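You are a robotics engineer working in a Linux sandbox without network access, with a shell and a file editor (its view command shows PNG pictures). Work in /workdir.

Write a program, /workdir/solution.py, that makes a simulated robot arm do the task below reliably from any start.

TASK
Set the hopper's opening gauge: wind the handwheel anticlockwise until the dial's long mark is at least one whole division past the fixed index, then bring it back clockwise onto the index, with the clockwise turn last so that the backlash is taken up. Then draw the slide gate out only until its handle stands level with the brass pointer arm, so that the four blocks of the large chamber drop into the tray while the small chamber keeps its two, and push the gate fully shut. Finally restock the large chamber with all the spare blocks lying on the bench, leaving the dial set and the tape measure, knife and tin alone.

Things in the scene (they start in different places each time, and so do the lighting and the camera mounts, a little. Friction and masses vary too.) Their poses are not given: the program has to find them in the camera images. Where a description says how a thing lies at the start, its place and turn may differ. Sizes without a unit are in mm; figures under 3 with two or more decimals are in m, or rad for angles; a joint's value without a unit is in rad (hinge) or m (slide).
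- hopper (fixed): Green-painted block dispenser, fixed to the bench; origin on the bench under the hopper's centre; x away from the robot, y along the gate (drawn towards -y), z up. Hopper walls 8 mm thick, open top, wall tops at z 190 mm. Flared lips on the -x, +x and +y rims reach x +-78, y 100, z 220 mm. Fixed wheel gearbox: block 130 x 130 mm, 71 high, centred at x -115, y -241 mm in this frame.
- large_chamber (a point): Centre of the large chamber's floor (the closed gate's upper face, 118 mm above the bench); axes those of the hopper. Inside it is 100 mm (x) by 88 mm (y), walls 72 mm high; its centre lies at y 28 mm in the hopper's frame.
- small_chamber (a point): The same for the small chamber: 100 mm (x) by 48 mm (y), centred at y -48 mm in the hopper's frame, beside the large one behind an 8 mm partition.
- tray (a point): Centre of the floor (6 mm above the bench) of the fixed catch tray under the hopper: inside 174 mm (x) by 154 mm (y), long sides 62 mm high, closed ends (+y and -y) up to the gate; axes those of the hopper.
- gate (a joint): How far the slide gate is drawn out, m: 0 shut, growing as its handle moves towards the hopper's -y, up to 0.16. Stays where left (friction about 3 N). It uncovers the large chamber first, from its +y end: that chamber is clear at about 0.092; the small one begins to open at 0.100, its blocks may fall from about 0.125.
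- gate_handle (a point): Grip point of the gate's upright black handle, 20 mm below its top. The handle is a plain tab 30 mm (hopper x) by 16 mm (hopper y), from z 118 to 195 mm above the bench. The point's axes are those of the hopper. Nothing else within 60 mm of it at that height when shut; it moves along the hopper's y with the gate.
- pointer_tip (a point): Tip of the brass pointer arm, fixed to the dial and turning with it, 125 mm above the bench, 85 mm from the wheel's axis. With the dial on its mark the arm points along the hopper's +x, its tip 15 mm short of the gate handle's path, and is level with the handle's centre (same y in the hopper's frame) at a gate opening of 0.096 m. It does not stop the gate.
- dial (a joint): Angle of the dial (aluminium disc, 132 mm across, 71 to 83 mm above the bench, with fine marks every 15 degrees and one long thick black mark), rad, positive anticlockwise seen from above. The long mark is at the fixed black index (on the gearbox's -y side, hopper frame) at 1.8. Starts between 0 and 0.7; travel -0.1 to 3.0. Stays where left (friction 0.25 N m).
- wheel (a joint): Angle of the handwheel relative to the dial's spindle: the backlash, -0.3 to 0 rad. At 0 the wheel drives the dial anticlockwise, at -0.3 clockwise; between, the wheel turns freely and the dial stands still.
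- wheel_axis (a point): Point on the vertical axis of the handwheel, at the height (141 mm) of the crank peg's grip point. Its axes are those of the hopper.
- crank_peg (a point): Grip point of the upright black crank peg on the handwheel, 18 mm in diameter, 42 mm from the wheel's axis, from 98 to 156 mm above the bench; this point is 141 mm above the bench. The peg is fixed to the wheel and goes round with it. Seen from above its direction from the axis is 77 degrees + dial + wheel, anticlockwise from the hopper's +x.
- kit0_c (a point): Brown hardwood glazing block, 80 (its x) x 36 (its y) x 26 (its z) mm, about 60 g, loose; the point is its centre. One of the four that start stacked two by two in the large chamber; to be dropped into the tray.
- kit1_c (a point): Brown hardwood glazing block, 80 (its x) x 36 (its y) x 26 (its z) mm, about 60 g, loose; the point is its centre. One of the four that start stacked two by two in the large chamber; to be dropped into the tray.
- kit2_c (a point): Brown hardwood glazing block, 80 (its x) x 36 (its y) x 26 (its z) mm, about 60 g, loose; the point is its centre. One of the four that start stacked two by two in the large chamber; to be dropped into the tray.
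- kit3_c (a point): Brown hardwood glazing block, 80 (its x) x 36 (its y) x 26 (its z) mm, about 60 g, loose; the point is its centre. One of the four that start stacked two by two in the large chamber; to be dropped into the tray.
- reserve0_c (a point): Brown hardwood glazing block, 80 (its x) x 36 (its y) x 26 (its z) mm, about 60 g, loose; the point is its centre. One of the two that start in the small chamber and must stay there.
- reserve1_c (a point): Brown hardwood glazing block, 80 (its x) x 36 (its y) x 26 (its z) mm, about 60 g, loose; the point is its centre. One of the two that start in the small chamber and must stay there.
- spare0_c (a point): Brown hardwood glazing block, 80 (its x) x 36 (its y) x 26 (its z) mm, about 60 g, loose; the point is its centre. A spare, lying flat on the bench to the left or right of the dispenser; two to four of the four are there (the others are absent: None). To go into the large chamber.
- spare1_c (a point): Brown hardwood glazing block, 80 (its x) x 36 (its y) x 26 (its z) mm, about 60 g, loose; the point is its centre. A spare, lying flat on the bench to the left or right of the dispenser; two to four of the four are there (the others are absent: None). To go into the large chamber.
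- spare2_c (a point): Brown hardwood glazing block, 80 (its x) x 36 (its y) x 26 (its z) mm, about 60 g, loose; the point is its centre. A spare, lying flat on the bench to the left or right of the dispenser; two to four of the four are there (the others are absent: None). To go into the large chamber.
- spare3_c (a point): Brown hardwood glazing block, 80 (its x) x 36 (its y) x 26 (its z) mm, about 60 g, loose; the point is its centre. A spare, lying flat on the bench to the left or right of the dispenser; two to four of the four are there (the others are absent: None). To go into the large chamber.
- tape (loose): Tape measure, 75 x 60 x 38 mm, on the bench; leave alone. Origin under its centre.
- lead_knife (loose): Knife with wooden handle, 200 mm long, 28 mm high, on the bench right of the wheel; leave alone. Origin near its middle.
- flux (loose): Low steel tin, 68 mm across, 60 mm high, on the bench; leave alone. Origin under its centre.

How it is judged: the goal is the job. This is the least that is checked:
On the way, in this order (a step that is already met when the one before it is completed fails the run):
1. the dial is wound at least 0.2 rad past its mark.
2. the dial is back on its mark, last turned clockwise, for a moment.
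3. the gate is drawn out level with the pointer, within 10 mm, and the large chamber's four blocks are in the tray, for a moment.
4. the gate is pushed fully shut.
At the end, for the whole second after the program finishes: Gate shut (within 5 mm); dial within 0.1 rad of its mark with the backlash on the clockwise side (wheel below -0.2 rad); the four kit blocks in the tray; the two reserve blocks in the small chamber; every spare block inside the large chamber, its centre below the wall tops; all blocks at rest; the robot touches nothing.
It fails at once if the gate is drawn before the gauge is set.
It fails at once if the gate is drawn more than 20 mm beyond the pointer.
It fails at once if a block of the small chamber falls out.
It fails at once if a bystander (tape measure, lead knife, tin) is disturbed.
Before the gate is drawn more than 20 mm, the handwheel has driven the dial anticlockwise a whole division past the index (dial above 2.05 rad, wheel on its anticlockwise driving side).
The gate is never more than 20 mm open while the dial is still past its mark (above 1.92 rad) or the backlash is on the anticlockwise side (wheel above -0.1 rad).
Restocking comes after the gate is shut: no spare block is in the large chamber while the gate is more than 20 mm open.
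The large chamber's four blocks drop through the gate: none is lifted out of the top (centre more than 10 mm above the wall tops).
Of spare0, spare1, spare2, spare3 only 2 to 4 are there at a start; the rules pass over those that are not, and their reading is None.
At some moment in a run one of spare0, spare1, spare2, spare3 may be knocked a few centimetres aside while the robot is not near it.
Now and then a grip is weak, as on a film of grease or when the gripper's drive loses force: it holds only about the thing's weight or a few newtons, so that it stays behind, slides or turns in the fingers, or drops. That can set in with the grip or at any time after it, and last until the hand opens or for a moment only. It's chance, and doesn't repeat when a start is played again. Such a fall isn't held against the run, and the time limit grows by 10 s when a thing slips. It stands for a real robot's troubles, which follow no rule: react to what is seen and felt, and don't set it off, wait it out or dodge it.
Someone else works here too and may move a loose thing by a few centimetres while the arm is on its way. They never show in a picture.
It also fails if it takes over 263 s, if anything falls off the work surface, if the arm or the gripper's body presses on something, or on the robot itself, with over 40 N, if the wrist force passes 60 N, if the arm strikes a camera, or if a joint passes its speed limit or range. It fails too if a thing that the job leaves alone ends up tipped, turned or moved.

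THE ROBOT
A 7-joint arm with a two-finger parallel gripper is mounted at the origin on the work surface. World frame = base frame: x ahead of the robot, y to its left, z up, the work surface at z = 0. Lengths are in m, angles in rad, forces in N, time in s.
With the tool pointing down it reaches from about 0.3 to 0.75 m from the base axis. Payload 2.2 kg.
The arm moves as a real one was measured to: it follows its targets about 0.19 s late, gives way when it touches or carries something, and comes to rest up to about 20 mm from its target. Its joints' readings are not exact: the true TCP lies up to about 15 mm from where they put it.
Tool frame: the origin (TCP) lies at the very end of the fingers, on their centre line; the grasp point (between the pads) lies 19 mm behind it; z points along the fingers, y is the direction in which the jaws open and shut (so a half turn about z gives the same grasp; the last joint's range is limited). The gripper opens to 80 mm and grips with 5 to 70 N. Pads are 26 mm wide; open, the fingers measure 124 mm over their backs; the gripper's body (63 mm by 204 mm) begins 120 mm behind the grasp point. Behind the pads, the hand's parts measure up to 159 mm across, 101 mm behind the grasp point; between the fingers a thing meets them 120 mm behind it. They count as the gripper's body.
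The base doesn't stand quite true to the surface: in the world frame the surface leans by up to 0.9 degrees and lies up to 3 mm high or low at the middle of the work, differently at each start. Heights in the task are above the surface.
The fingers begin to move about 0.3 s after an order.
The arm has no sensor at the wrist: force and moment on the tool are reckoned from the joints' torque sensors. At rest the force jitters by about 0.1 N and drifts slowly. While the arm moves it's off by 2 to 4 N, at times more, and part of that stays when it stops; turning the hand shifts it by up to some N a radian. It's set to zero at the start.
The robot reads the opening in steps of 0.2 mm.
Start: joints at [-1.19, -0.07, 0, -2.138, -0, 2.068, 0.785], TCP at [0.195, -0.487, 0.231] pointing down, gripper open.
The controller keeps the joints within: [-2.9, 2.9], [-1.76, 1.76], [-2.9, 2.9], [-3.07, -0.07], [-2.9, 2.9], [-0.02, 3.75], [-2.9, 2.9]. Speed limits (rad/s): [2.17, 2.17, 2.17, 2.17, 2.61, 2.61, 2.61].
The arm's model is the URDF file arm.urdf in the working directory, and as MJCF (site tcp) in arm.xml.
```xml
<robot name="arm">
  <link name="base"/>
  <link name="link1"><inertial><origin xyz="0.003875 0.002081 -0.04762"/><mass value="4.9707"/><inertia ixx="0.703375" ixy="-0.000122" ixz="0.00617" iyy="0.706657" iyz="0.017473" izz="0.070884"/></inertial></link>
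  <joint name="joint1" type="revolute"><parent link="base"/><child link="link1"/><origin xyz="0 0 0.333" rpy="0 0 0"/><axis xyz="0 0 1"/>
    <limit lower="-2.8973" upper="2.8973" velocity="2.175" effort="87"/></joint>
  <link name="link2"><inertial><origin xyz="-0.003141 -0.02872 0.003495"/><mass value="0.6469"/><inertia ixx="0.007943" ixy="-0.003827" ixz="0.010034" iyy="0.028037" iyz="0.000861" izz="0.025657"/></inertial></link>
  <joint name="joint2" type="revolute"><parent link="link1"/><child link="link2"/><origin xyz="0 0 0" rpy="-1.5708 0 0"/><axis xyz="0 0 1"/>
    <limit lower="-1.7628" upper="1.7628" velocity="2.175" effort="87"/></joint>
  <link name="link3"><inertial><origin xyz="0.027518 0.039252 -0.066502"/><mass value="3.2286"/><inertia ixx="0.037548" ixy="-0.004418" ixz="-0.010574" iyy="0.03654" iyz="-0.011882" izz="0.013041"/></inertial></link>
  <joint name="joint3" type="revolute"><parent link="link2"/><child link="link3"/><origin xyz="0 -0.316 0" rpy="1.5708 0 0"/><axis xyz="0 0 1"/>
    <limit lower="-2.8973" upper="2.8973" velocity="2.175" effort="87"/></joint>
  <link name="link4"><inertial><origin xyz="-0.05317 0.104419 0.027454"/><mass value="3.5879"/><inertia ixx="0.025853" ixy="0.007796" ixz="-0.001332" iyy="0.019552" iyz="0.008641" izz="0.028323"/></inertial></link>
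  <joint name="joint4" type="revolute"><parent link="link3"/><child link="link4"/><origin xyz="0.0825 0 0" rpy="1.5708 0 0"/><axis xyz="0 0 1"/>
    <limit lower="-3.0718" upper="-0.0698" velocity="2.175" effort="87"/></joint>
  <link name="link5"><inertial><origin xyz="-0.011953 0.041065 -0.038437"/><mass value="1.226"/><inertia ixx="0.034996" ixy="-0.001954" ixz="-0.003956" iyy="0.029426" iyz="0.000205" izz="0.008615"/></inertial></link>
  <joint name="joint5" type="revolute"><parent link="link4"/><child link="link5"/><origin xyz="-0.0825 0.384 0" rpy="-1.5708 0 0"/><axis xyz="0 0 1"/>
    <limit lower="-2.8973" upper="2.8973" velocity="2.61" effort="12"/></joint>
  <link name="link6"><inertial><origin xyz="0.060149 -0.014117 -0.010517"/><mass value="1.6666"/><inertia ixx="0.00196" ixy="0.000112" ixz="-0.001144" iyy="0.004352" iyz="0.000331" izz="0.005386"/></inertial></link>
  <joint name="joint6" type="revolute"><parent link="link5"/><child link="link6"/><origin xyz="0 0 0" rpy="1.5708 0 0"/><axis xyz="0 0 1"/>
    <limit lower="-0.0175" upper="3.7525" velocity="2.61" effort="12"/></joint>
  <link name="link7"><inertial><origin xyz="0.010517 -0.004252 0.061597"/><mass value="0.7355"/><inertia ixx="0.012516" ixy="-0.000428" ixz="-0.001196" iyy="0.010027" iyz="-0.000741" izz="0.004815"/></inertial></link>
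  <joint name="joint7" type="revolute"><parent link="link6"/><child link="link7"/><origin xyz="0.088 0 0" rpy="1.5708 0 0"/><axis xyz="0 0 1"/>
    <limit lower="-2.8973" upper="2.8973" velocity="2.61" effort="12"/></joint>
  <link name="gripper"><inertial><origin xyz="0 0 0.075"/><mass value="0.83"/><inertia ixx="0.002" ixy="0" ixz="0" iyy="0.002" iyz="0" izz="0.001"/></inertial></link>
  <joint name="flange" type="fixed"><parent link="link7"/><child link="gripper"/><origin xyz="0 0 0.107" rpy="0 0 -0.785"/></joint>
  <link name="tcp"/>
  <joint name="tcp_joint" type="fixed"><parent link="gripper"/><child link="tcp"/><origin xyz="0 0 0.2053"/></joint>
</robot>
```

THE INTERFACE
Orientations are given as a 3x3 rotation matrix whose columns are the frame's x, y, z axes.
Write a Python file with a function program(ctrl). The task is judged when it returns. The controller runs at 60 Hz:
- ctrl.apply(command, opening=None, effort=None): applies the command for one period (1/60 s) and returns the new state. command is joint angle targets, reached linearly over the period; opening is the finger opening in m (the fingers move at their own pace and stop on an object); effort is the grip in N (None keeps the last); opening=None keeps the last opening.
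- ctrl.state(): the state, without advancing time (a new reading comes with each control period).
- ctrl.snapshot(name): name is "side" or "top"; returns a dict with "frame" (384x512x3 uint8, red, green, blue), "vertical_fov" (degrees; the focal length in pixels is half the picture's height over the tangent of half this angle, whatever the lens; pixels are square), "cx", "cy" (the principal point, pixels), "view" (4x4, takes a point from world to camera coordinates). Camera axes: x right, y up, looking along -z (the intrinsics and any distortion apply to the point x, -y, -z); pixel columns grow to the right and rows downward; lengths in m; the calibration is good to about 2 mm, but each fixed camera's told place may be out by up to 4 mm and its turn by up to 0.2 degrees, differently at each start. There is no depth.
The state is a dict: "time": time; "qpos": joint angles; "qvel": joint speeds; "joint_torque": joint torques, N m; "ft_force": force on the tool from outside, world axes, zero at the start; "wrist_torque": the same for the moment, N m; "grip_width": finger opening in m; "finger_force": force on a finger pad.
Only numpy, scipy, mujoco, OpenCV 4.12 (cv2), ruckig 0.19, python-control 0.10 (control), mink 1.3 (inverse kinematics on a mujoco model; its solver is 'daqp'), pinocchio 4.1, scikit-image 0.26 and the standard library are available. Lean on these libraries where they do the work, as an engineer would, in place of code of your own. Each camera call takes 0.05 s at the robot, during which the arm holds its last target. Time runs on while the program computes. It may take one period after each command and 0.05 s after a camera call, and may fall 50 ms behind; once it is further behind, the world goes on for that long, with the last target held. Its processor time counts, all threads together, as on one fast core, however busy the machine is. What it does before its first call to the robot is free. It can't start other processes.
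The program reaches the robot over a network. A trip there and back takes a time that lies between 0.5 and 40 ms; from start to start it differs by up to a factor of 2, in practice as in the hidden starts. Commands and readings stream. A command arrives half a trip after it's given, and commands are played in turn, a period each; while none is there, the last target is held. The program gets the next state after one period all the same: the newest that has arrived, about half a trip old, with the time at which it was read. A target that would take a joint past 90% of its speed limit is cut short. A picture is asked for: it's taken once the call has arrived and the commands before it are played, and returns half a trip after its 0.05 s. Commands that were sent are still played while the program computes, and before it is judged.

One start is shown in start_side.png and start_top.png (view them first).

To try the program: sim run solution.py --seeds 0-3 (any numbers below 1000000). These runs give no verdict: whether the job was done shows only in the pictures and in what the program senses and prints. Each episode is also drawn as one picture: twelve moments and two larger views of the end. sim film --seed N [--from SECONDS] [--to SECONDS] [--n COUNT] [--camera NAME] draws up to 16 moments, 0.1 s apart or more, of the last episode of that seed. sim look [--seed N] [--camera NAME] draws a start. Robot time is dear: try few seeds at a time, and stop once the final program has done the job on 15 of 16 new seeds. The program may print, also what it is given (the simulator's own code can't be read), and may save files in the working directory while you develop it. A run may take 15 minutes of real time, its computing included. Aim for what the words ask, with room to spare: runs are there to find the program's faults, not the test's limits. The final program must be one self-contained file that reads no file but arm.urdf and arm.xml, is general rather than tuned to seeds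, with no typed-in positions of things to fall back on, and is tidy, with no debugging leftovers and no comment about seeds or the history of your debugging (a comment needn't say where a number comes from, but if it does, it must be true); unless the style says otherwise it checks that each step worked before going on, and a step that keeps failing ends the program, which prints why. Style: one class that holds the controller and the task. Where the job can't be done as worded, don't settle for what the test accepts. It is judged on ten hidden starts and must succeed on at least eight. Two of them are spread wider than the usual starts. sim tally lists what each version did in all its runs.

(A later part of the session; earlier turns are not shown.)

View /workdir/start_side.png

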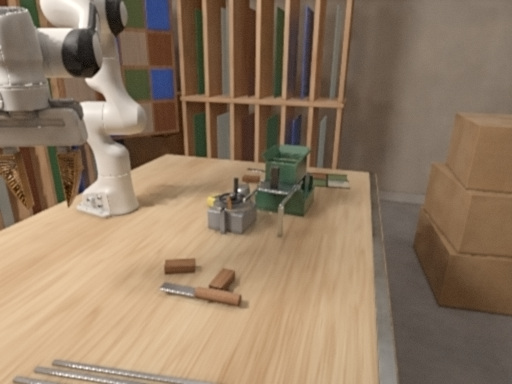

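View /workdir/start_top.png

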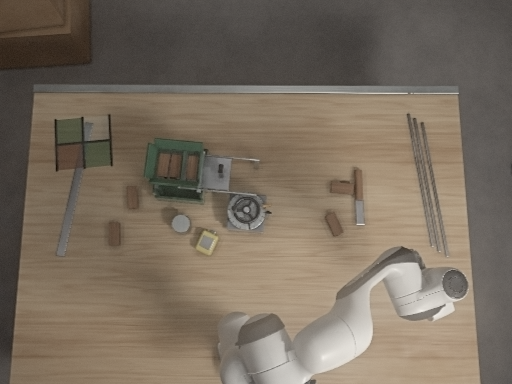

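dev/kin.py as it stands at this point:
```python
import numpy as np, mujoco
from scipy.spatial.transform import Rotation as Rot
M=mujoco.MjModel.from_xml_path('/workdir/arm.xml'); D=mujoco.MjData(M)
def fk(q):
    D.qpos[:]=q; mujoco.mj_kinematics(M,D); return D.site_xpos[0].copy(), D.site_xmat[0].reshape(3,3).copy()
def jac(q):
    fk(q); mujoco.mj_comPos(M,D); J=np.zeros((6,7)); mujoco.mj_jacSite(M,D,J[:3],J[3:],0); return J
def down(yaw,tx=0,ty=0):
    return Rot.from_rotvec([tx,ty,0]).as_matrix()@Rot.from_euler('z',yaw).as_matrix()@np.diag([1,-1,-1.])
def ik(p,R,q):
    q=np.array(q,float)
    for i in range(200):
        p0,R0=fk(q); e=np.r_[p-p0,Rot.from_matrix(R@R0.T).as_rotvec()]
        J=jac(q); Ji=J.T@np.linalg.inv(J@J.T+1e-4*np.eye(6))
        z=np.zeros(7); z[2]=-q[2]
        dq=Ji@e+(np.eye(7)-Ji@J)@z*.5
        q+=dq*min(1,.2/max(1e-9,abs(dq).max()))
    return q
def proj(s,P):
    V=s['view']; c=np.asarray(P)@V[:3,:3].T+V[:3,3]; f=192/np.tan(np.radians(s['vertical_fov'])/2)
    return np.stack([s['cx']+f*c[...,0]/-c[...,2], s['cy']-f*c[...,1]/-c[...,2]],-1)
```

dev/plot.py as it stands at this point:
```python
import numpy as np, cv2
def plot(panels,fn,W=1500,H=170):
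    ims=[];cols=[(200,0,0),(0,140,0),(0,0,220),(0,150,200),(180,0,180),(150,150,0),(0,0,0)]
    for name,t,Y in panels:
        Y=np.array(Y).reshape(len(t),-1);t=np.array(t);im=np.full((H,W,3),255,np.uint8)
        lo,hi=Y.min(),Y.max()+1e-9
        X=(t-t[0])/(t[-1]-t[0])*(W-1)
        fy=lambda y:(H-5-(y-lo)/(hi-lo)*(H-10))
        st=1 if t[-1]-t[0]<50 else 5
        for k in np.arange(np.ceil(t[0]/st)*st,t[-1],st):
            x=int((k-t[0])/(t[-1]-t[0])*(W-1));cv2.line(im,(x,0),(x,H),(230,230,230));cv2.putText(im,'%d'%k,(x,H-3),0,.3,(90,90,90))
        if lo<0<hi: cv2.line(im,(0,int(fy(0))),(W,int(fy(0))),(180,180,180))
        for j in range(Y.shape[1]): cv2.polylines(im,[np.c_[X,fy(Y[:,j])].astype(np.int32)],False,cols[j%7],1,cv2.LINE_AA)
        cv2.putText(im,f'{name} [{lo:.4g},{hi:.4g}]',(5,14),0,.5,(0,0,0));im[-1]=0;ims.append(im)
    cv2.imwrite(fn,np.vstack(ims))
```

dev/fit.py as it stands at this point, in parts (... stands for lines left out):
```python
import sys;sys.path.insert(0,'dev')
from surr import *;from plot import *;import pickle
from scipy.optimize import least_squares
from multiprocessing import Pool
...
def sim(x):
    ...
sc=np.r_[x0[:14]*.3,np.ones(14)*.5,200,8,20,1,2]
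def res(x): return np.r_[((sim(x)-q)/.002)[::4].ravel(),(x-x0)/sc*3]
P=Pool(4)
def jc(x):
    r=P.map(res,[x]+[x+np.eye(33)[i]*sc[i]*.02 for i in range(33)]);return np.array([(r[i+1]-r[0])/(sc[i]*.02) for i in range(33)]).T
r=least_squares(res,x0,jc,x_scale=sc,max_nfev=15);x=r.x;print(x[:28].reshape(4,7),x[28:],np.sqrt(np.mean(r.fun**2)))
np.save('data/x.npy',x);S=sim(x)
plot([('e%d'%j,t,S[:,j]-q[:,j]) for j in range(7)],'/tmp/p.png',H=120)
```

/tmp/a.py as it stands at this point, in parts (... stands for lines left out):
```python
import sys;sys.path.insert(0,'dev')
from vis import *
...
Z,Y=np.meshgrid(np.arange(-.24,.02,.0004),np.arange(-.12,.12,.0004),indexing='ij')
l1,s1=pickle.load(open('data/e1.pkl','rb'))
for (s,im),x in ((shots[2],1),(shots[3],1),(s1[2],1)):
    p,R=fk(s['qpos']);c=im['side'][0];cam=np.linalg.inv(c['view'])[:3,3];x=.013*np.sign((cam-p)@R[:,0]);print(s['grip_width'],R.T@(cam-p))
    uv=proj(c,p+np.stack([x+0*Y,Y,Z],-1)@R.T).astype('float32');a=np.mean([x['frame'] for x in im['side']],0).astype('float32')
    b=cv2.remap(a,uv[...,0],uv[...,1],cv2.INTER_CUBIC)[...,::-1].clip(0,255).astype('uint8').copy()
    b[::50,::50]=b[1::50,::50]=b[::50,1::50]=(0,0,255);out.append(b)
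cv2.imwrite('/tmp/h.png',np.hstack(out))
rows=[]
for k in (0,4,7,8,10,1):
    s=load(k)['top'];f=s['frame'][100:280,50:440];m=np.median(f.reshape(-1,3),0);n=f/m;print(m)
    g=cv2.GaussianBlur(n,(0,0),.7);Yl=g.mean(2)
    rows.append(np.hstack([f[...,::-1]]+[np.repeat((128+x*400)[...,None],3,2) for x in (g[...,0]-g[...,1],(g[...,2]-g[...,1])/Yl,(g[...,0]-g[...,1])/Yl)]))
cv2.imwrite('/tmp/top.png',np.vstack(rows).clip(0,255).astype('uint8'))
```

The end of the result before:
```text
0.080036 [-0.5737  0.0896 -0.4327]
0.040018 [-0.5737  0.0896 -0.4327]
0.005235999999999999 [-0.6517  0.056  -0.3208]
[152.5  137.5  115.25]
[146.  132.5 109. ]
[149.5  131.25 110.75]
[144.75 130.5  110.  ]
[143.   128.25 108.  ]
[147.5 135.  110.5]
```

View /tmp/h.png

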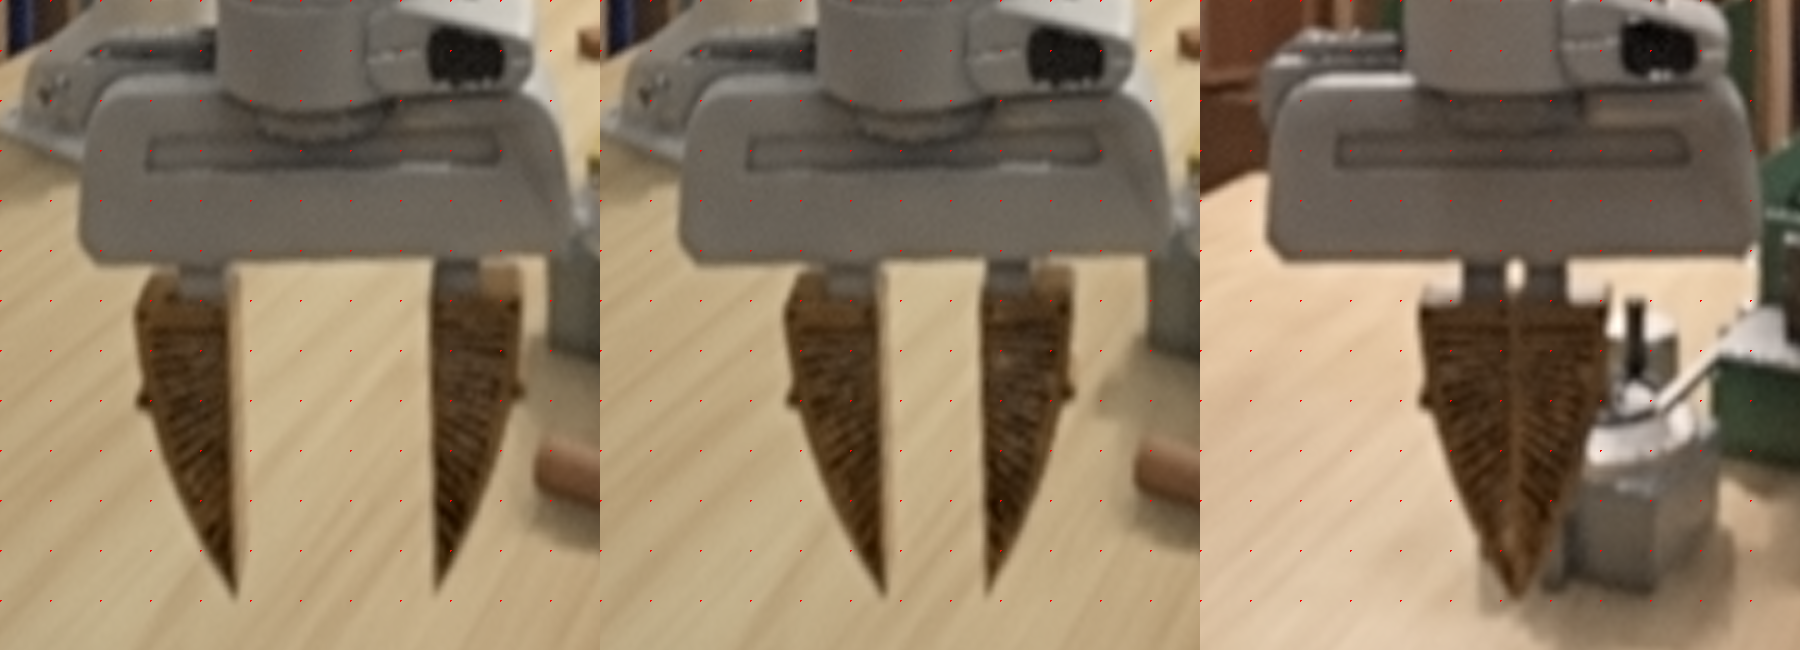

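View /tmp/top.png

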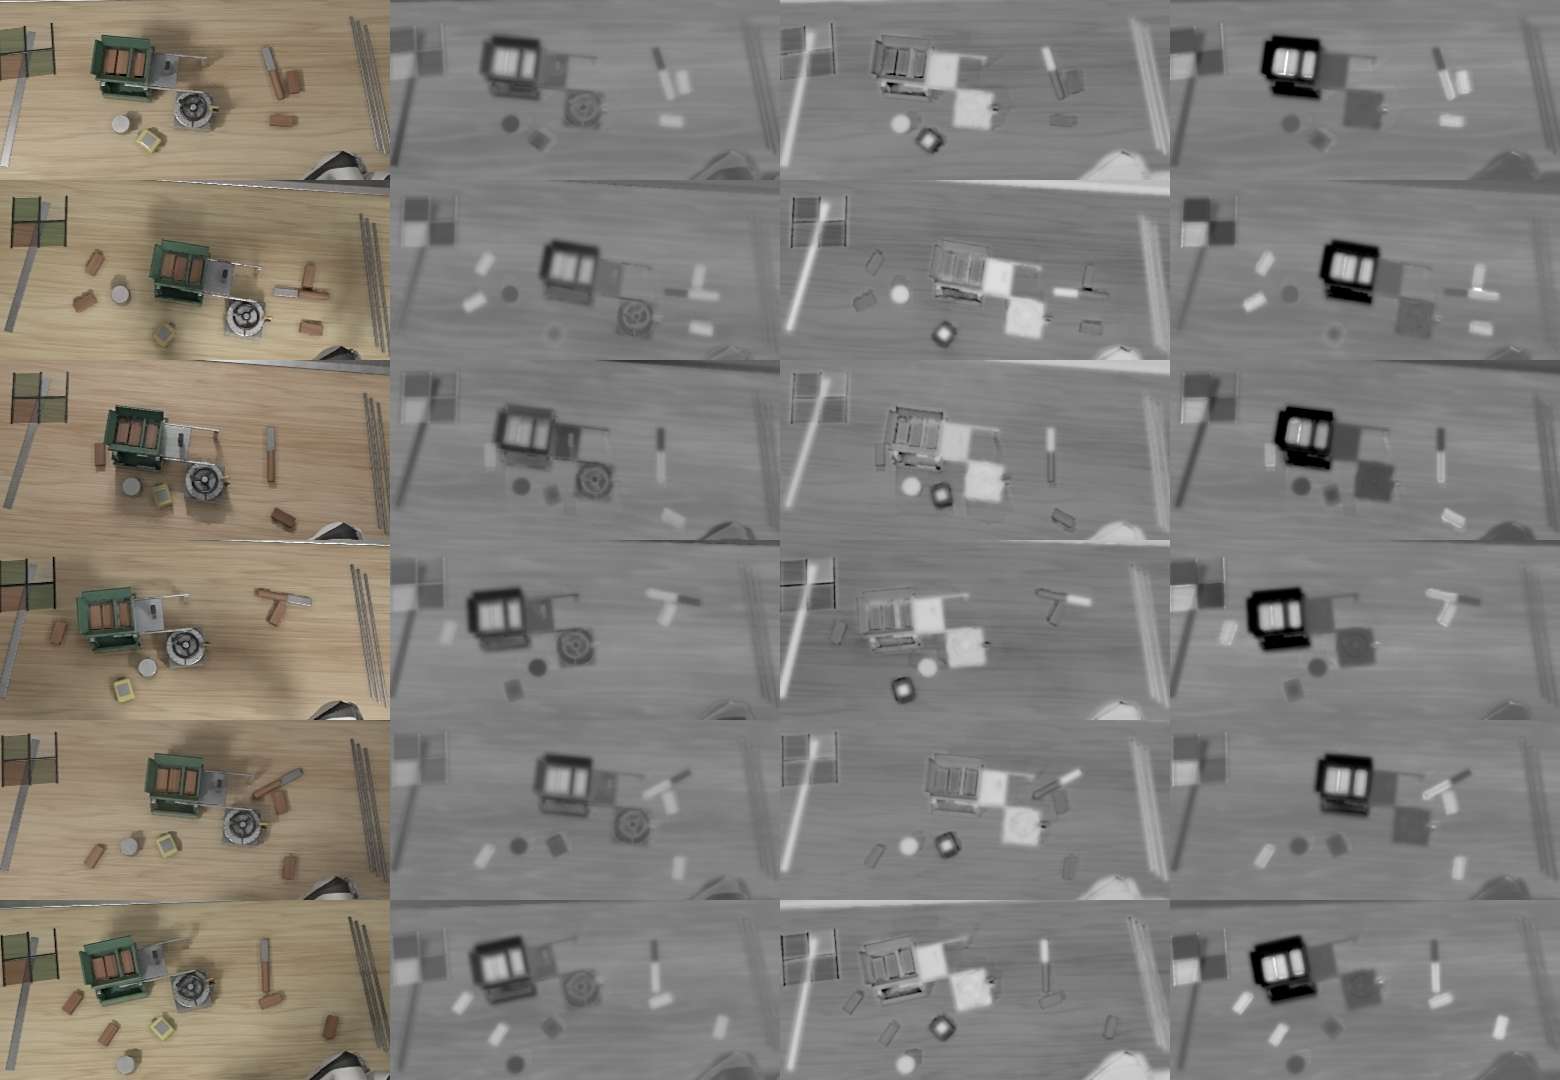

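```bash
cd /workdir; cat > dev/p1_head.py <<'E'
"""Set the hopper's gauge, dispense its large chamber and restock it with the spare blocks.

Places are in the bench frame: the world frame, corrected so that the bench is z = 0.
A planar pose is (x, y, yaw). Lengths are in m, angles in rad, forces in N.
"""
from collections import deque
from types import SimpleNamespace

import cv2
import mink
import mujoco
import numpy as np
import ruckig
from scipy.interpolate import CubicSpline
from scipy.optimize import least_squares, minimize
from scipy.spatial.transform import Rotation, Slerp
from scipy.special import ndtr

DT = 1 / 60
TIME_LIMIT = 263.0
UP = np.array([0.0, 0.0, 1.0])

# The arm's response, fitted to recorded motion: springs and dampers in joint and in tool
# space, dry friction, a standing torque and a delay.
JOINT_SPRING = np.diag([73.6, 46.8, 48.5, 17.9, 59.3, 42.4, 11.4])
JOINT_DAMPER = np.diag([8.43, 8.46, 6.83, 4.28, 4.98, 3.26, 1.13])
TOOL_SPRING = np.repeat([234.0, 7.07], 3)
TOOL_DAMPER = np.repeat([16.8, 0.95], 3)
FRICTION = np.array([1.08, 1.0, 0.81, 0.71, 1.32, 1.27, 0.36])
STANDING_TORQUE = np.array([0.0, -1.1, 0.2, 0.4, 0.3, -0.1, 0.0])
DELAY_TICKS = 6
JOINT_SPEED, JOINT_ACCELERATION = 1.3, 3.0
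WRIST_MIDDLE, WRIST_RANGE = 0.785, 2.65  # of the hand's yaw, relative to the arm's azimuth

# A finger is a wedge: distances behind its tip, and its thickness there.
FINGER_DEPTH = np.array([0.0, 0.02, 0.04, 0.06, 0.08, 0.10, 0.12])
FINGER_THICKNESS = np.array([0.001, 0.011, 0.020, 0.027, 0.0325, 0.036, 0.0395])
PAD_WIDTH = 0.026

# The dispenser, in the hopper's frame.
WALL_TOP, LIP_TOP, GATE_TOP = 0.190, 0.220, 0.118
LARGE_Y, SMALL_Y = 0.028, -0.048
WHEEL_AXIS = np.array([-0.115, -0.241, 0.0])
DIAL_TOP, DIAL_MARK, DIVISION, BACKLASH = 0.083, 1.8, np.radians(15), 0.3
PEG_ARM, PEG_RADIUS, PEG_TOP, PEG_PHASE = 0.042, 0.009, 0.156, np.radians(77)
POINTER_ARM, GATE_DRAW = 0.085, 0.096
HANDLE_Y, HANDLE_TOP, HANDLE_SIZE = WHEEL_AXIS[1] + GATE_DRAW, 0.195, (0.030, 0.016)
BLOCK = np.array([0.080, 0.036, 0.026])

# What is estimated at each start, and how far it is expected to be out.
JOINTS, BENCH, HOPPER = slice(0, 7), slice(7, 10), slice(10, 13)
CAMERA = {"top": slice(13, 19), "side": slice(19, 25)}
SPREAD = np.r_[[0.008] * 7, 0.008, 0.008, 0.002, [1.0] * 3, ([0.002] * 3 + [0.0025] * 3) * 2]

TRAVEL_HEIGHT = 0.28


def rigid(rotvec, shift):
    pose = np.eye(4)
    pose[:3, :3], pose[:3, 3] = Rotation.from_rotvec(rotvec).as_matrix(), shift
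    return pose


def planar(pose, z=0.0):
    return rigid(UP * pose[2], [pose[0], pose[1], z])


def carry(pose, points):
    """Points given in the frame `pose` (4x4), in that frame's parent."""
    return np.asarray(points) @ pose[:3, :3].T + pose[:3, 3]


def hand(position, yaw, pitch=0.0, roll=0.0):
    """A tool pose pointing down, leaning by `pitch` about the jaw axis and `roll` across it."""
    pose = np.eye(4)
    pose[:3, :3] = Rotation.from_euler("ZYX", [yaw, pitch, np.pi + roll]).as_matrix()
    pose[:3, 3] = position
    return pose


def shifted(pose, shift):
    return rigid(np.zeros(3), shift) @ pose


def wrap(angle, period=2 * np.pi):
    return (angle + period / 2) % period - period / 2


def grid(*axes):
    return np.stack(np.meshgrid(*axes, indexing="ij"), -1).reshape(-1, len(axes))


def circle(radius, z, angles):
    return np.stack([radius * np.cos(angles), radius * np.sin(angles), z + 0 * angles], -1)


def box(size, bottom=0.0):
    return grid([-size[0] / 2, size[0] / 2], [-size[1] / 2, size[1] / 2], [bottom, bottom + size[2]])


def sample(image, pixels):
    """Bilinear values of an image at an array of pixel positions."""
    pixels = np.asarray(pixels, np.float32)
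    rows = pixels.reshape(-1, pixels.shape[-2], 2)
    values = cv2.remap(image, rows, None, cv2.INTER_LINEAR, borderMode=cv2.BORDER_REPLICATE)
    return values.reshape(pixels.shape[:-1] + image.shape[2:])


def hull_edges(pixels):
    """Starts, ends and outward normals of the edges of the pixels' convex hull."""
    starts = pixels[cv2.convexHull(pixels.astype(np.float32), returnPoints=False)[:, 0]]
    ends = np.roll(starts, -1, axis=0)
    normals = (ends - starts)[:, ::-1] * [1, -1]
    return starts, ends, normals / np.linalg.norm(normals, axis=1, keepdims=True)


def outline(pixels):
    """Points about a pixel apart round the pixels' convex hull, and the outward normals there."""
    points, normals = [], []
    for start, end, normal in zip(*hull_edges(pixels)):
        count = max(1, round(np.linalg.norm(end - start)))
        points.append(start + np.outer((np.arange(count) + 0.5) / count, end - start))
        normals.append(np.tile(normal, (count, 1)))
    return np.vstack(points), np.vstack(normals)


def outside(pixels, corners):
    """How far pixels lie outside the convex hull of `corners` (negative inside)."""
    starts, _, normals = hull_edges(corners)
    return (pixels @ normals.T - (starts * normals).sum(1)).max(-1)


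def contrast(image, points, normals):
    """Mean amount by which an image is higher inside an outline than outside it."""
    return (sample(image, points - 0.9 * normals) - sample(image, points + 0.9 * normals)).mean(-1)


def slide(image, points, normals, reach):
    """The shift, up to `reach` pixels, that gives an outline most contrast, and that contrast."""
    best = np.zeros(2)
    for span, step in ((reach, 0.5), (0.5, 0.1)):
        steps = np.arange(-span, span + 1e-6, step)
        shifts = best + grid(steps, steps)
        scores = contrast(image, points + shifts[:, None], normals)
        best = shifts[scores.argmax()]
    return best, scores.max()
E
cat > dev/p2_motion.py <<'E'


class HopperJob:
    """The arm's controller, its picture of the scene, and the task."""

    def __init__(self, ctrl):
        self.ctrl = ctrl
        self.model = mujoco.MjModel.from_xml_path("arm.xml")
        self.data = mujoco.MjData(self.model)
        self.solver = mink.Configuration(self.model)
        self.reach_task = mink.FrameTask("tcp", "site", position_cost=1.0, orientation_cost=0.3)
        self.elbow_task = mink.PostureTask(self.model, cost=[0, 0, 0.01, 0, 0, 0, 0])
        self.elbow_task.set_target(np.zeros(7))
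        self.limits = [mink.ConfigurationLimit(self.model, min_distance_from_limits=0.1)]

        self.estimate = np.zeros(len(SPREAD))
        self.observations = []
        self.bench_colour = {}

        self.state = ctrl.state()
        self.start_joints = self.state["qpos"].copy()
        self.reference = deque([self.start_joints] * (DELAY_TICKS + 1), maxlen=DELAY_TICKS + 1)
        self.integral = np.zeros(7)
        self.sliding = np.zeros(7)
        self.force = np.zeros(3)
        self.lag = np.zeros(3)
        self.give_way = None
        self.opening, self.effort = 0.08, 20.0

    def say(self, text):
        print(f"[{self.state['time']:5.1f} s] {text}")

    # ------------------------------------------------------------------ kinematics

    def bench_to_base(self, estimate):
        lean_x, lean_y, rise = estimate[BENCH]
        return rigid([lean_x, lean_y, 0.0], [0.0, 0.0, rise + 0.5 * lean_y])

    def tool(self, joints=None, estimate=None):
        """The true tool pose for joint readings (by default the present ones)."""
        joints = self.state["qpos"] if joints is None else joints
        estimate = self.estimate if estimate is None else estimate
        self.data.qpos[:] = joints + estimate[JOINTS]
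        mujoco.mj_kinematics(self.model, self.data)
        pose = np.eye(4)
        pose[:3, :3], pose[:3, 3] = self.data.site_xmat[0].reshape(3, 3), self.data.site_xpos[0]
        return np.linalg.solve(self.bench_to_base(estimate), pose)

    def aim(self):
        """The tool pose that the arm is being steered to."""
        return self.tool(self.reference[-1])

    def joints_for(self, pose, near):
        """Joint readings near `near` that put the tool at `pose`; None if it is out of reach."""
        self.reach_task.set_target(mink.SE3.from_matrix(self.bench_to_base(self.estimate) @ pose))
        self.solver.update(near + self.estimate[JOINTS])
        for _ in range(40):
            step = mink.solve_ik(self.solver, [self.reach_task, self.elbow_task], 1.0, "daqp",
                                 damping=1e-4, limits=self.limits)
            size = np.abs(step).max()
            self.solver.integrate_inplace(step, min(1.0, 0.3 / max(size, 1e-9)))
            if size < 2e-4:
                break
        error = self.reach_task.compute_error(self.solver)
        if np.linalg.norm(error[:3]) > 0.001 or np.linalg.norm(error[3:]) > 0.01:
            return None
        return self.solver.q - self.estimate[JOINTS]

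    def solve(self, pose):
        """Joint readings for a pose anywhere on the bench, elbow up; None if it is out of reach."""
        azimuth = np.arctan2(pose[1, 3], pose[0, 3])
        yaw = np.arctan2(pose[1, 1], pose[0, 1]) + np.pi / 2
        wrist = np.clip(wrap(azimuth + WRIST_MIDDLE - yaw), -WRIST_RANGE, WRIST_RANGE)
        return self.joints_for(pose, np.array([azimuth, 0.2, 0.0, -2.1, 0.0, 2.3, wrist]))

    # ------------------------------------------------------------------ motion

    def tick(self, joints):
        """Steer towards `joints` for one period: model feed-forward plus feedback on the readings."""
        reference = self.reference
        reference.append(joints)
        velocity = (reference[-1] - reference[-2]) / DT
        acceleration = (reference[-1] - 2 * reference[-2] + reference[-3]) / DT ** 2
        self.data.qpos[:] = joints
        mujoco.mj_forward(self.model, self.data)
        jacobian, inertial = np.zeros((6, 7)), np.zeros(7)
        mujoco.mj_jacSite(self.model, self.data, jacobian[:3], jacobian[3:], 0)
        mujoco.mj_mulM(self.model, self.data, inertial, acceleration)
        compliance = np.linalg.inv(JOINT_SPRING + jacobian.T * TOOL_SPRING @ jacobian)
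        damping = JOINT_DAMPER + jacobian.T * TOOL_DAMPER @ jacobian

        error = reference[0] - self.state["qpos"]
        self.lag = jacobian[:3] @ error
        if self.give_way is not None:
            # No feedback along the directions in which a mechanism or a wall guides the hand.
            guided = np.atleast_2d(self.give_way(self.data.site_xpos[0])) @ jacobian[:3]
            yielding = compliance @ guided.T
            error = error - yielding @ np.linalg.solve(guided @ yielding, guided @ error)
        self.integral = np.clip(self.integral + 3.0 * error * DT, -0.08, 0.08)
        self.sliding = np.clip(self.sliding + (velocity + 4.0 * error) * DT / 0.0006, -1, 1)
        torque = damping @ velocity + inertial + 0.75 * FRICTION * self.sliding + STANDING_TORQUE
        speed_error = (reference[1] - reference[0]) / DT - self.state["qvel"]
        command = joints + compliance @ torque + 0.7 * error + self.integral + 0.04 * speed_error
        command = np.clip(command, self.model.jnt_range[:, 0] + 0.02, self.model.jnt_range[:, 1] - 0.02)

        self.state = self.ctrl.apply(command, self.opening, self.effort)
        self.force += 0.35 * (self.state["ft_force"] - self.force)

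    def hold(self, seconds):
        for _ in range(round(seconds / DT)):
            self.tick(self.reference[-1])

    def settle(self, tolerance=0.0008, patience=1.0):
        self.hold(0.15)
        for _ in range(round(patience / DT)):
            if np.linalg.norm(self.lag) < tolerance and np.abs(self.state["qvel"]).max() < 0.015:
                break
            self.hold(DT)

    def relax(self, integral):
        """Stop pressing: aim at where the arm is, with the feedback's `integral` from before."""
        self.reference.extend([self.state["qpos"].copy()] * len(self.reference))
        self.integral, self.sliding = integral.copy(), np.zeros(7)

    def track(self, knots, speed, stop=None):
        """Follow a joint-space path at up to `speed` (m/s). False if `stop()` ended it early."""
        knots = np.array([self.reference[-1], *knots])
        path = CubicSpline(np.linspace(0, 1, len(knots)), knots)
        dense = np.linspace(0, 1, 12)
        places = np.array([self.tool(joints)[:3, 3] for joints in path(dense)])
        length = np.linalg.norm(np.diff(places, axis=0), axis=1).sum() + 1e-4
        swing = np.abs(path(dense, 1)).max() + 1e-4
        acceleration = min(JOINT_ACCELERATION / swing, (0.1 + 2.2 * speed) / length)
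        limits, timing = ruckig.InputParameter(1), ruckig.Trajectory(1)
        limits.target_position = [1.0]
        limits.max_velocity = [min(JOINT_SPEED / swing, speed / length)]
        limits.max_acceleration, limits.max_jerk = [acceleration], [5 * acceleration]
        ruckig.Ruckig(1).calculate(limits, timing)

        integral = self.integral.copy()
        for time in np.arange(DT, timing.duration + (DELAY_TICKS + 1) * DT, DT):
            self.tick(path(timing.at_time(min(time, timing.duration))[0][0]))
            if np.linalg.norm(self.lag) > 0.03:
                self.relax(integral)
                raise RuntimeError("the arm is held back by something")
            if stop is not None and stop():
                self.relax(integral)
                return False
        return True

    def follow(self, poses, speed, stop=None):
        """Move the tool through a run of closely and evenly spaced poses."""
        knots = [self.reference[-1]]
        for pose in poses:
            knots.append(self.joints_for(pose, knots[-1]))
            if knots[-1] is None:
                raise RuntimeError(f"{pose[:3, 3].round(3)} is out of reach")
        return self.track(knots[1:], speed, stop)

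    def line(self, goal, speed, stop=None):
        """Move the tool in a straight line."""
        start = self.aim()
        turn = Slerp([0, 1], Rotation.from_matrix([start[:3, :3], goal[:3, :3]]))
        shift = goal[:3, 3] - start[:3, 3]
        shares = np.linspace(0, 1, 3 + int(np.linalg.norm(shift) / 0.05))[1:]
        poses = [rigid(turn(share).as_rotvec(), start[:3, 3] + share * shift) for share in shares]
        return self.follow(poses, speed, stop)

    def feel(self, goal, speed, lag=0.003, force=9.0):
        """Move in a straight line, but stop on meeting something. True if the goal was reached."""
        direction = goal[:3, 3] - self.aim()[:3, 3]
        direction /= np.linalg.norm(direction)
        unloaded = self.force.copy()
        return self.line(goal, speed, lambda: self.lag @ direction > lag
                         or (unloaded - self.force) @ direction > force)

    def rise(self, height=TRAVEL_HEIGHT, speed=0.35):
        aim = self.aim()
        if aim[2, 3] < height - 0.005:
            self.line(shifted(aim, UP * (height - aim[2, 3])), speed)

    def swing(self, pose, speed=0.7):
        """Move to a pose directly in joint space."""
        joints = self.solve(pose)
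        if joints is None:
            raise RuntimeError(f"{pose[:3, 3].round(3)} is out of reach")
        self.track([joints], speed)

    def fingers(self, opening, effort=20.0):
        """Open or close the fingers and wait until they stand still. Returns their opening."""
        self.opening, self.effort = opening, effort
        self.hold(0.4)
        widths = deque([np.inf], maxlen=8)
        for _ in range(90):
            self.hold(DT)
            widths.append(self.state["grip_width"])
            if np.ptp(widths) < 0.0005:
                break
        return self.state["grip_width"]

    # ------------------------------------------------------------------ cameras

    def shoot(self, name, count=2):
        """A picture (the mean of `count`), with colour maps that are zero on the bare bench."""
        pictures = [self.ctrl.snapshot(name) for _ in range(count)]
        told = pictures[0]
        rgb = np.mean([picture["frame"] for picture in pictures], axis=0, dtype=np.float32)
        shot = SimpleNamespace(name=name, view=told["view"], centre=np.array([told["cx"], told["cy"]]),
                               focal=len(rgb) / 2 / np.tan(np.radians(told["vertical_fov"]) / 2),
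                               joints=self.state["qpos"].copy(), width=self.state["grip_width"])
        bench = self.project(shot, grid(np.linspace(0.3, 0.8, 30), np.linspace(-0.5, 0.5, 50), [0.0]))
        shot.rgb = rgb / np.median(sample(rgb, bench), axis=0)
        red, green, blue = cv2.split(shot.rgb)
        shot.light = (red + green + blue) / 3
        shot.red, shot.blue = red - green, blue - green
        smooth = cv2.GaussianBlur(shot.light, (0, 0), 1.0) + 0.03
        shot.redness, shot.blueness = shot.red / smooth, shot.blue / smooth
        return shot

    def view(self, shot, estimate):
        error = estimate[CAMERA[shot.name]]
        return rigid(error[:3], error[3:]) @ shot.view @ self.bench_to_base(estimate)

    def project(self, shot, points, estimate=None):
        seen = carry(self.view(shot, self.estimate if estimate is None else estimate), points)
        return shot.centre + shot.focal * seen[..., :2] / seen[..., 2:] * [-1, 1]

    def unproject(self, shot, pixel, height):
        camera = np.linalg.inv(self.view(shot, self.estimate))
        ray = camera[:3, :3] @ np.r_[(pixel - shot.centre) / shot.focal * [1, -1], -1]
        return camera[:3, 3] + ray * (height - camera[2, 3]) / ray[2]
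E
cat > dev/e3_tail.py <<'E'

def program(ctrl):
    import pickle
    j=HopperJob(ctrl);shots=[];touch=[];log=[]
    t0=j.tick
    def tick(q):
        t0(q);log.append((j.state,j.lag.copy(),j.force.copy()))
    j.tick=tick
    def shot(): shots.append({n:vars(j.shoot(n)) for n in('top','side')})
    shot();j.opening=.05;h=np.pi/2
    def tch():
        j.line(shifted(j.aim(),UP*(.03-j.aim()[2,3])),.2);j.settle();j.feel(shifted(j.aim(),UP*-.06),.025);touch.append(j.state['qpos'].copy());j.say(str(j.tool()[:3,3]));j.rise(.15)
    for p,y,pi,ro,t in [((.3,-.5,.12),0,0,0,1),((.6,-.46,.12),.4,0,0,0),((.6,-.46,.12),h+.3,0,0,0),((.45,-.42,.13),h,-.7,0,0),((.55,-.4,.16),h,-.7,0,0),((.35,-.42,.16),-h,-.9,0,0),((.65,-.35,.28),-.5,-.9,0,0),((.65,-.3,.28),h,-.7,0,0),((.7,0,.3),0,-.8,0,0),((.35,-.1,.28),h,-.7,0,0),((.35,.1,.28),-h,-.7,0,0),((.6,.35,.28),.5,-.9,0,0),((.55,.45,.16),-h+.6,-.7,0,0),((.35,.45,.14),-h+.8,-.7,0,0),((.35,.45,.14),h+.7,-.9,0,0),((.3,.55,.12),h+.2,0,0,1),((.28,.25,.12),h+.2,0,0,0),((.28,-.1,.12),h+.2,0,0,0),((.3,-.2,.12),h+.2,0,0,1)]:
        P=hand(p,y,pi,ro)
        if j.solve(P) is None: print('skip',p);continue
        j.swing(P);j.settle();shot()
        if t:tch()
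    for s in shots:
        for c in s.values():
            for k in('light','red','blue','redness','blueness'):del c[k]
    pickle.dump((log,shots,touch),open('data/e3.pkl','wb'))
E
cat dev/p1_head.py dev/p2_motion.py dev/e3_tail.py > dev/e3.py; sim run dev/e3.py --seeds 5; mv data/e3.pkl data/e3_5.pkl;  cat > /tmp/a.py <<'E'
import sys;sys.path.insert(0,'dev')
from kin import *;from plot import *;import pickle
log,shots,touch=pickle.load(open('data/e3_5.pkl','rb'))
t=np.array([l[0]['time'] for l in log]);e=np.array([l[1] for l in log]);F=np.array([l[2] for l in log])
plot([('ecart',t,e),('F',t,F),('q',t,[l[0]['qpos'] for l in log])],'/tmp/p.png',H=230)
tiles=[]
for im in shots[1:]:
    for n in('side','top'):
        s=im[n];p,R=fk(s['joints']);c=dict(view=s['view'],cx=s['centre'][0],cy=s['centre'][1],vertical_fov=np.degrees(2*np.arctan(192/s['focal'])))
        a=(s['rgb']*[150,135,112]).clip(0,255)[:,:,::-1].astype('uint8');u=proj(c,p);c0=proj(c,p-R[:,2]*.05)
        k=3 if n=='top' else 2;A=np.array([[k,0,110-k*c0[0]],[0,k,110-k*c0[1]]]);b=cv2.warpAffine(a,A,(220,220),flags=cv2.INTER_CUBIC)
        cv2.circle(b,tuple((A@np.r_[u,1]).astype(int)),2,(0,0,255),-1);tiles.append(b)
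tiles+=[b*0]*10
cv2.imwrite('/tmp/h.png',np.vstack([np.hstack(tiles[i*8:i*8+8]) for i in range(5)]))
E
python /tmp/a.py
```

View /tmp/p.png

View /tmp/h.png

```text
seed 5: stopped at 35.43 s: the program stopped with an error, or used up its computing time (35.43 s)
  peaks (forces smoothed over 0.04 s; joint_speed as a share of its limit): {'wrist_N': 57.04, 'joint_speed': 0.61}
  printed:
    Traceback (most recent call last):
      File "/workdir/dev/e3.py", line 393, in program
        j.swing(P);j.settle();shot()
        ~~~~~~~^^^
      File "/workdir/dev/e3.py", line 333, in swing
        self.track([joints], speed)
        ~~~~~~~~~~^^^^^^^^^^^^^^^^^
      File "/workdir/dev/e3.py", line 291, in track
        raise RuntimeError("the arm is held back by something")
    RuntimeError: the arm is held back by something
    [  5.5 s] [ 0.29947577 -0.50020648 -0.00291534]
    skip (0.55, -0.4, 0.16)
    skip (0.65, -0.3, 0.28)
seed 5 drawn, picture: /workdir/pics/film_23_5.png
1 run
mv: cannot stat 'data/e3.pkl': No such file or directory
Traceback (most recent call last):
  File "/tmp/a.py", line 3, in <module>
    log,shots,touch=pickle.load(open('data/e3_5.pkl','rb'))
                                ~~~~^^^^^^^^^^^^^^^^^^^^^^
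FileNotFoundError: [Errno 2] No such file or directory: 'data/e3_5.pkl'
```

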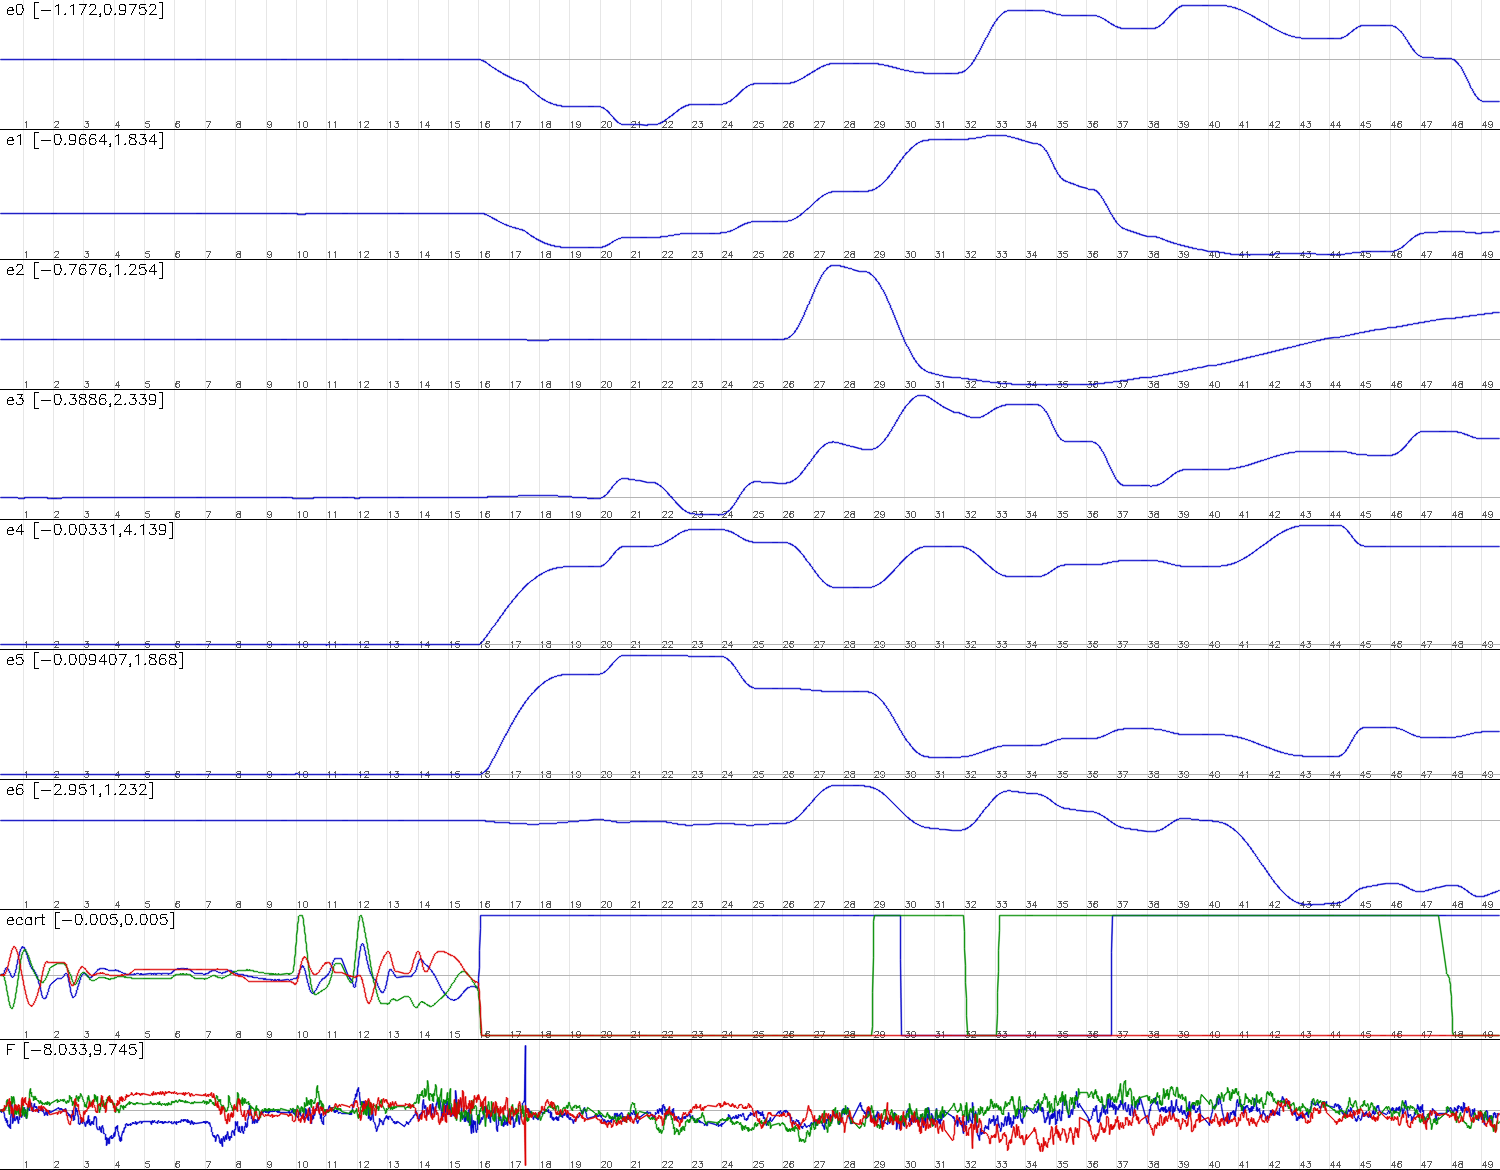

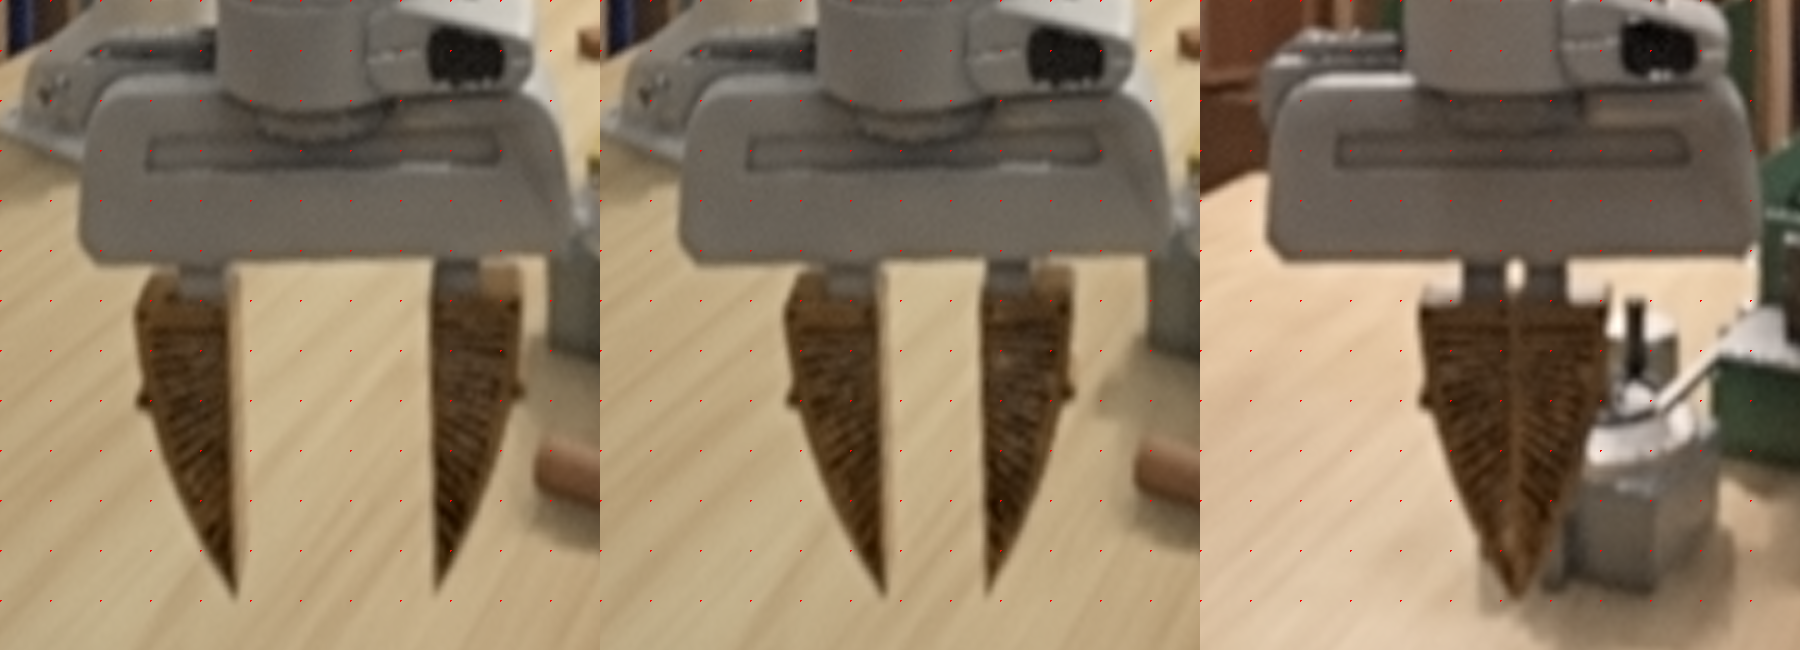

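```bash
cd /workdir; sim film --seed 5 --from 34 --to 35.5 --n 4; cat > dev/fake.py <<'E'
import numpy as np,pickle,itertools
class Fake:
    def __init__(s,seed=0):
        s.d=pickle.load(open(f'/workdir/data/s{seed}.pkl','rb'));s.it={n:itertools.cycle(s.d[n]) for n in('top','side')}
    def state(s): return s.d['state']
    def snapshot(s,n): return next(s.it[n])
E
cat > /tmp/a.py <<'E'
import sys,time;sys.path.insert(0,'dev')
from e3 import *;from fake import Fake
np.set_printoptions(precision=3,suppress=True,linewidth=150)
j=HopperJob(Fake());h=np.pi/2
for p,y,pi in [((.55,-.4,.16),h,-.7),((.65,-.3,.28),h,-.7),((.45,-.42,.13),h,-.7),((.35,-.42,.16),-h,-.9),((.55,.45,.16),-h+.6,-.7),((.6,.35,.28),.5,-.9),((.7,0,.3),0,-.8),((.75,0.2,.28),0,0),((.3,0,.28),0,0),((.25,0,.25),0,0)]:
    t=time.time();q=j.solve(hand(p,y,pi));print(p,q,j.solver.q,j.reach_task.compute_error(j.solver),round(time.time()-t,4))
E
python /tmp/a.py
```

```text
picture: /workdir/pics/part_0_5.png
(0.55, -0.4, 0.16) None [-0.884  1.267  0.12  -0.3    0.395  1.09  -1.491] [-0.006  0.016 -0.01   0.022  0.019 -0.006] 0.0053
(0.65, -0.3, 0.28) None [-0.758  1.127  0.304 -0.311  0.352  1.112 -1.218] [-0.003  0.027 -0.017  0.064  0.029 -0.014] 0.0042
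(0.45, -0.42, 0.13) [-0.956  0.927  0.    -0.96   0.395  1.306 -1.752] [-0.956  0.927  0.    -0.96   0.395  1.306 -1.752] [-0.  0. -0. -0.  0. -0.] 0.0018
(0.35, -0.42, 0.16) [-2.083 -0.619  1.382 -2.642 -1.039  3.004  2.797] [-2.083 -0.619  1.382 -2.642 -1.039  3.004  2.797] [-0.    -0.     0.001 -0.     0.002  0.   ] 0.0013
(0.55, 0.45, 0.16) [ 1.097  0.813 -0.238 -1.162 -0.492  1.703  2.797] [ 1.097  0.813 -0.238 -1.162 -0.492  1.703  2.797] [-0.     0.     0.     0.001  0.     0.001] 0.0013
(0.6, 0.35, 0.28) [ 0.659  0.026 -0.    -2.387  0.649  3.349  0.246] [ 0.659  0.026 -0.    -2.387  0.649  3.349  0.246] [ 0. -0. -0. -0. -0. -0.] 0.0035
(0.7, 0, 0.3) [-0.    -0.025 -0.    -2.331 -0.     3.106  0.785] [-0.    -0.025 -0.    -2.331 -0.     3.106  0.785] [-0. -0.  0. -0.  0.  0.] 0.0007
(0.75, 0.2, 0.28) None [ 0.261  1.046  0.    -0.3   -0.     1.358  1.046] [ 0.013 -0.004 -0.005 -0.003 -0.012 -0.   ] 0.0039
(0.3, 0, 0.28) [-0.    -0.841 -0.    -2.656 -0.     1.815  0.785] [-0.    -0.841 -0.    -2.656 -0.     1.815  0.785] [ 0.  0. -0.  0. -0. -0.] 0.0007
(0.25, 0, 0.25) [ 0.    -1.04  -0.    -2.827 -0.     1.787  0.785] [ 0.    -1.04  -0.    -2.827 -0.     1.787  0.785] [ 0.  0. -0.  0. -0. -0.] 0.0008
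```

View /workdir/pics/part_0_5.png

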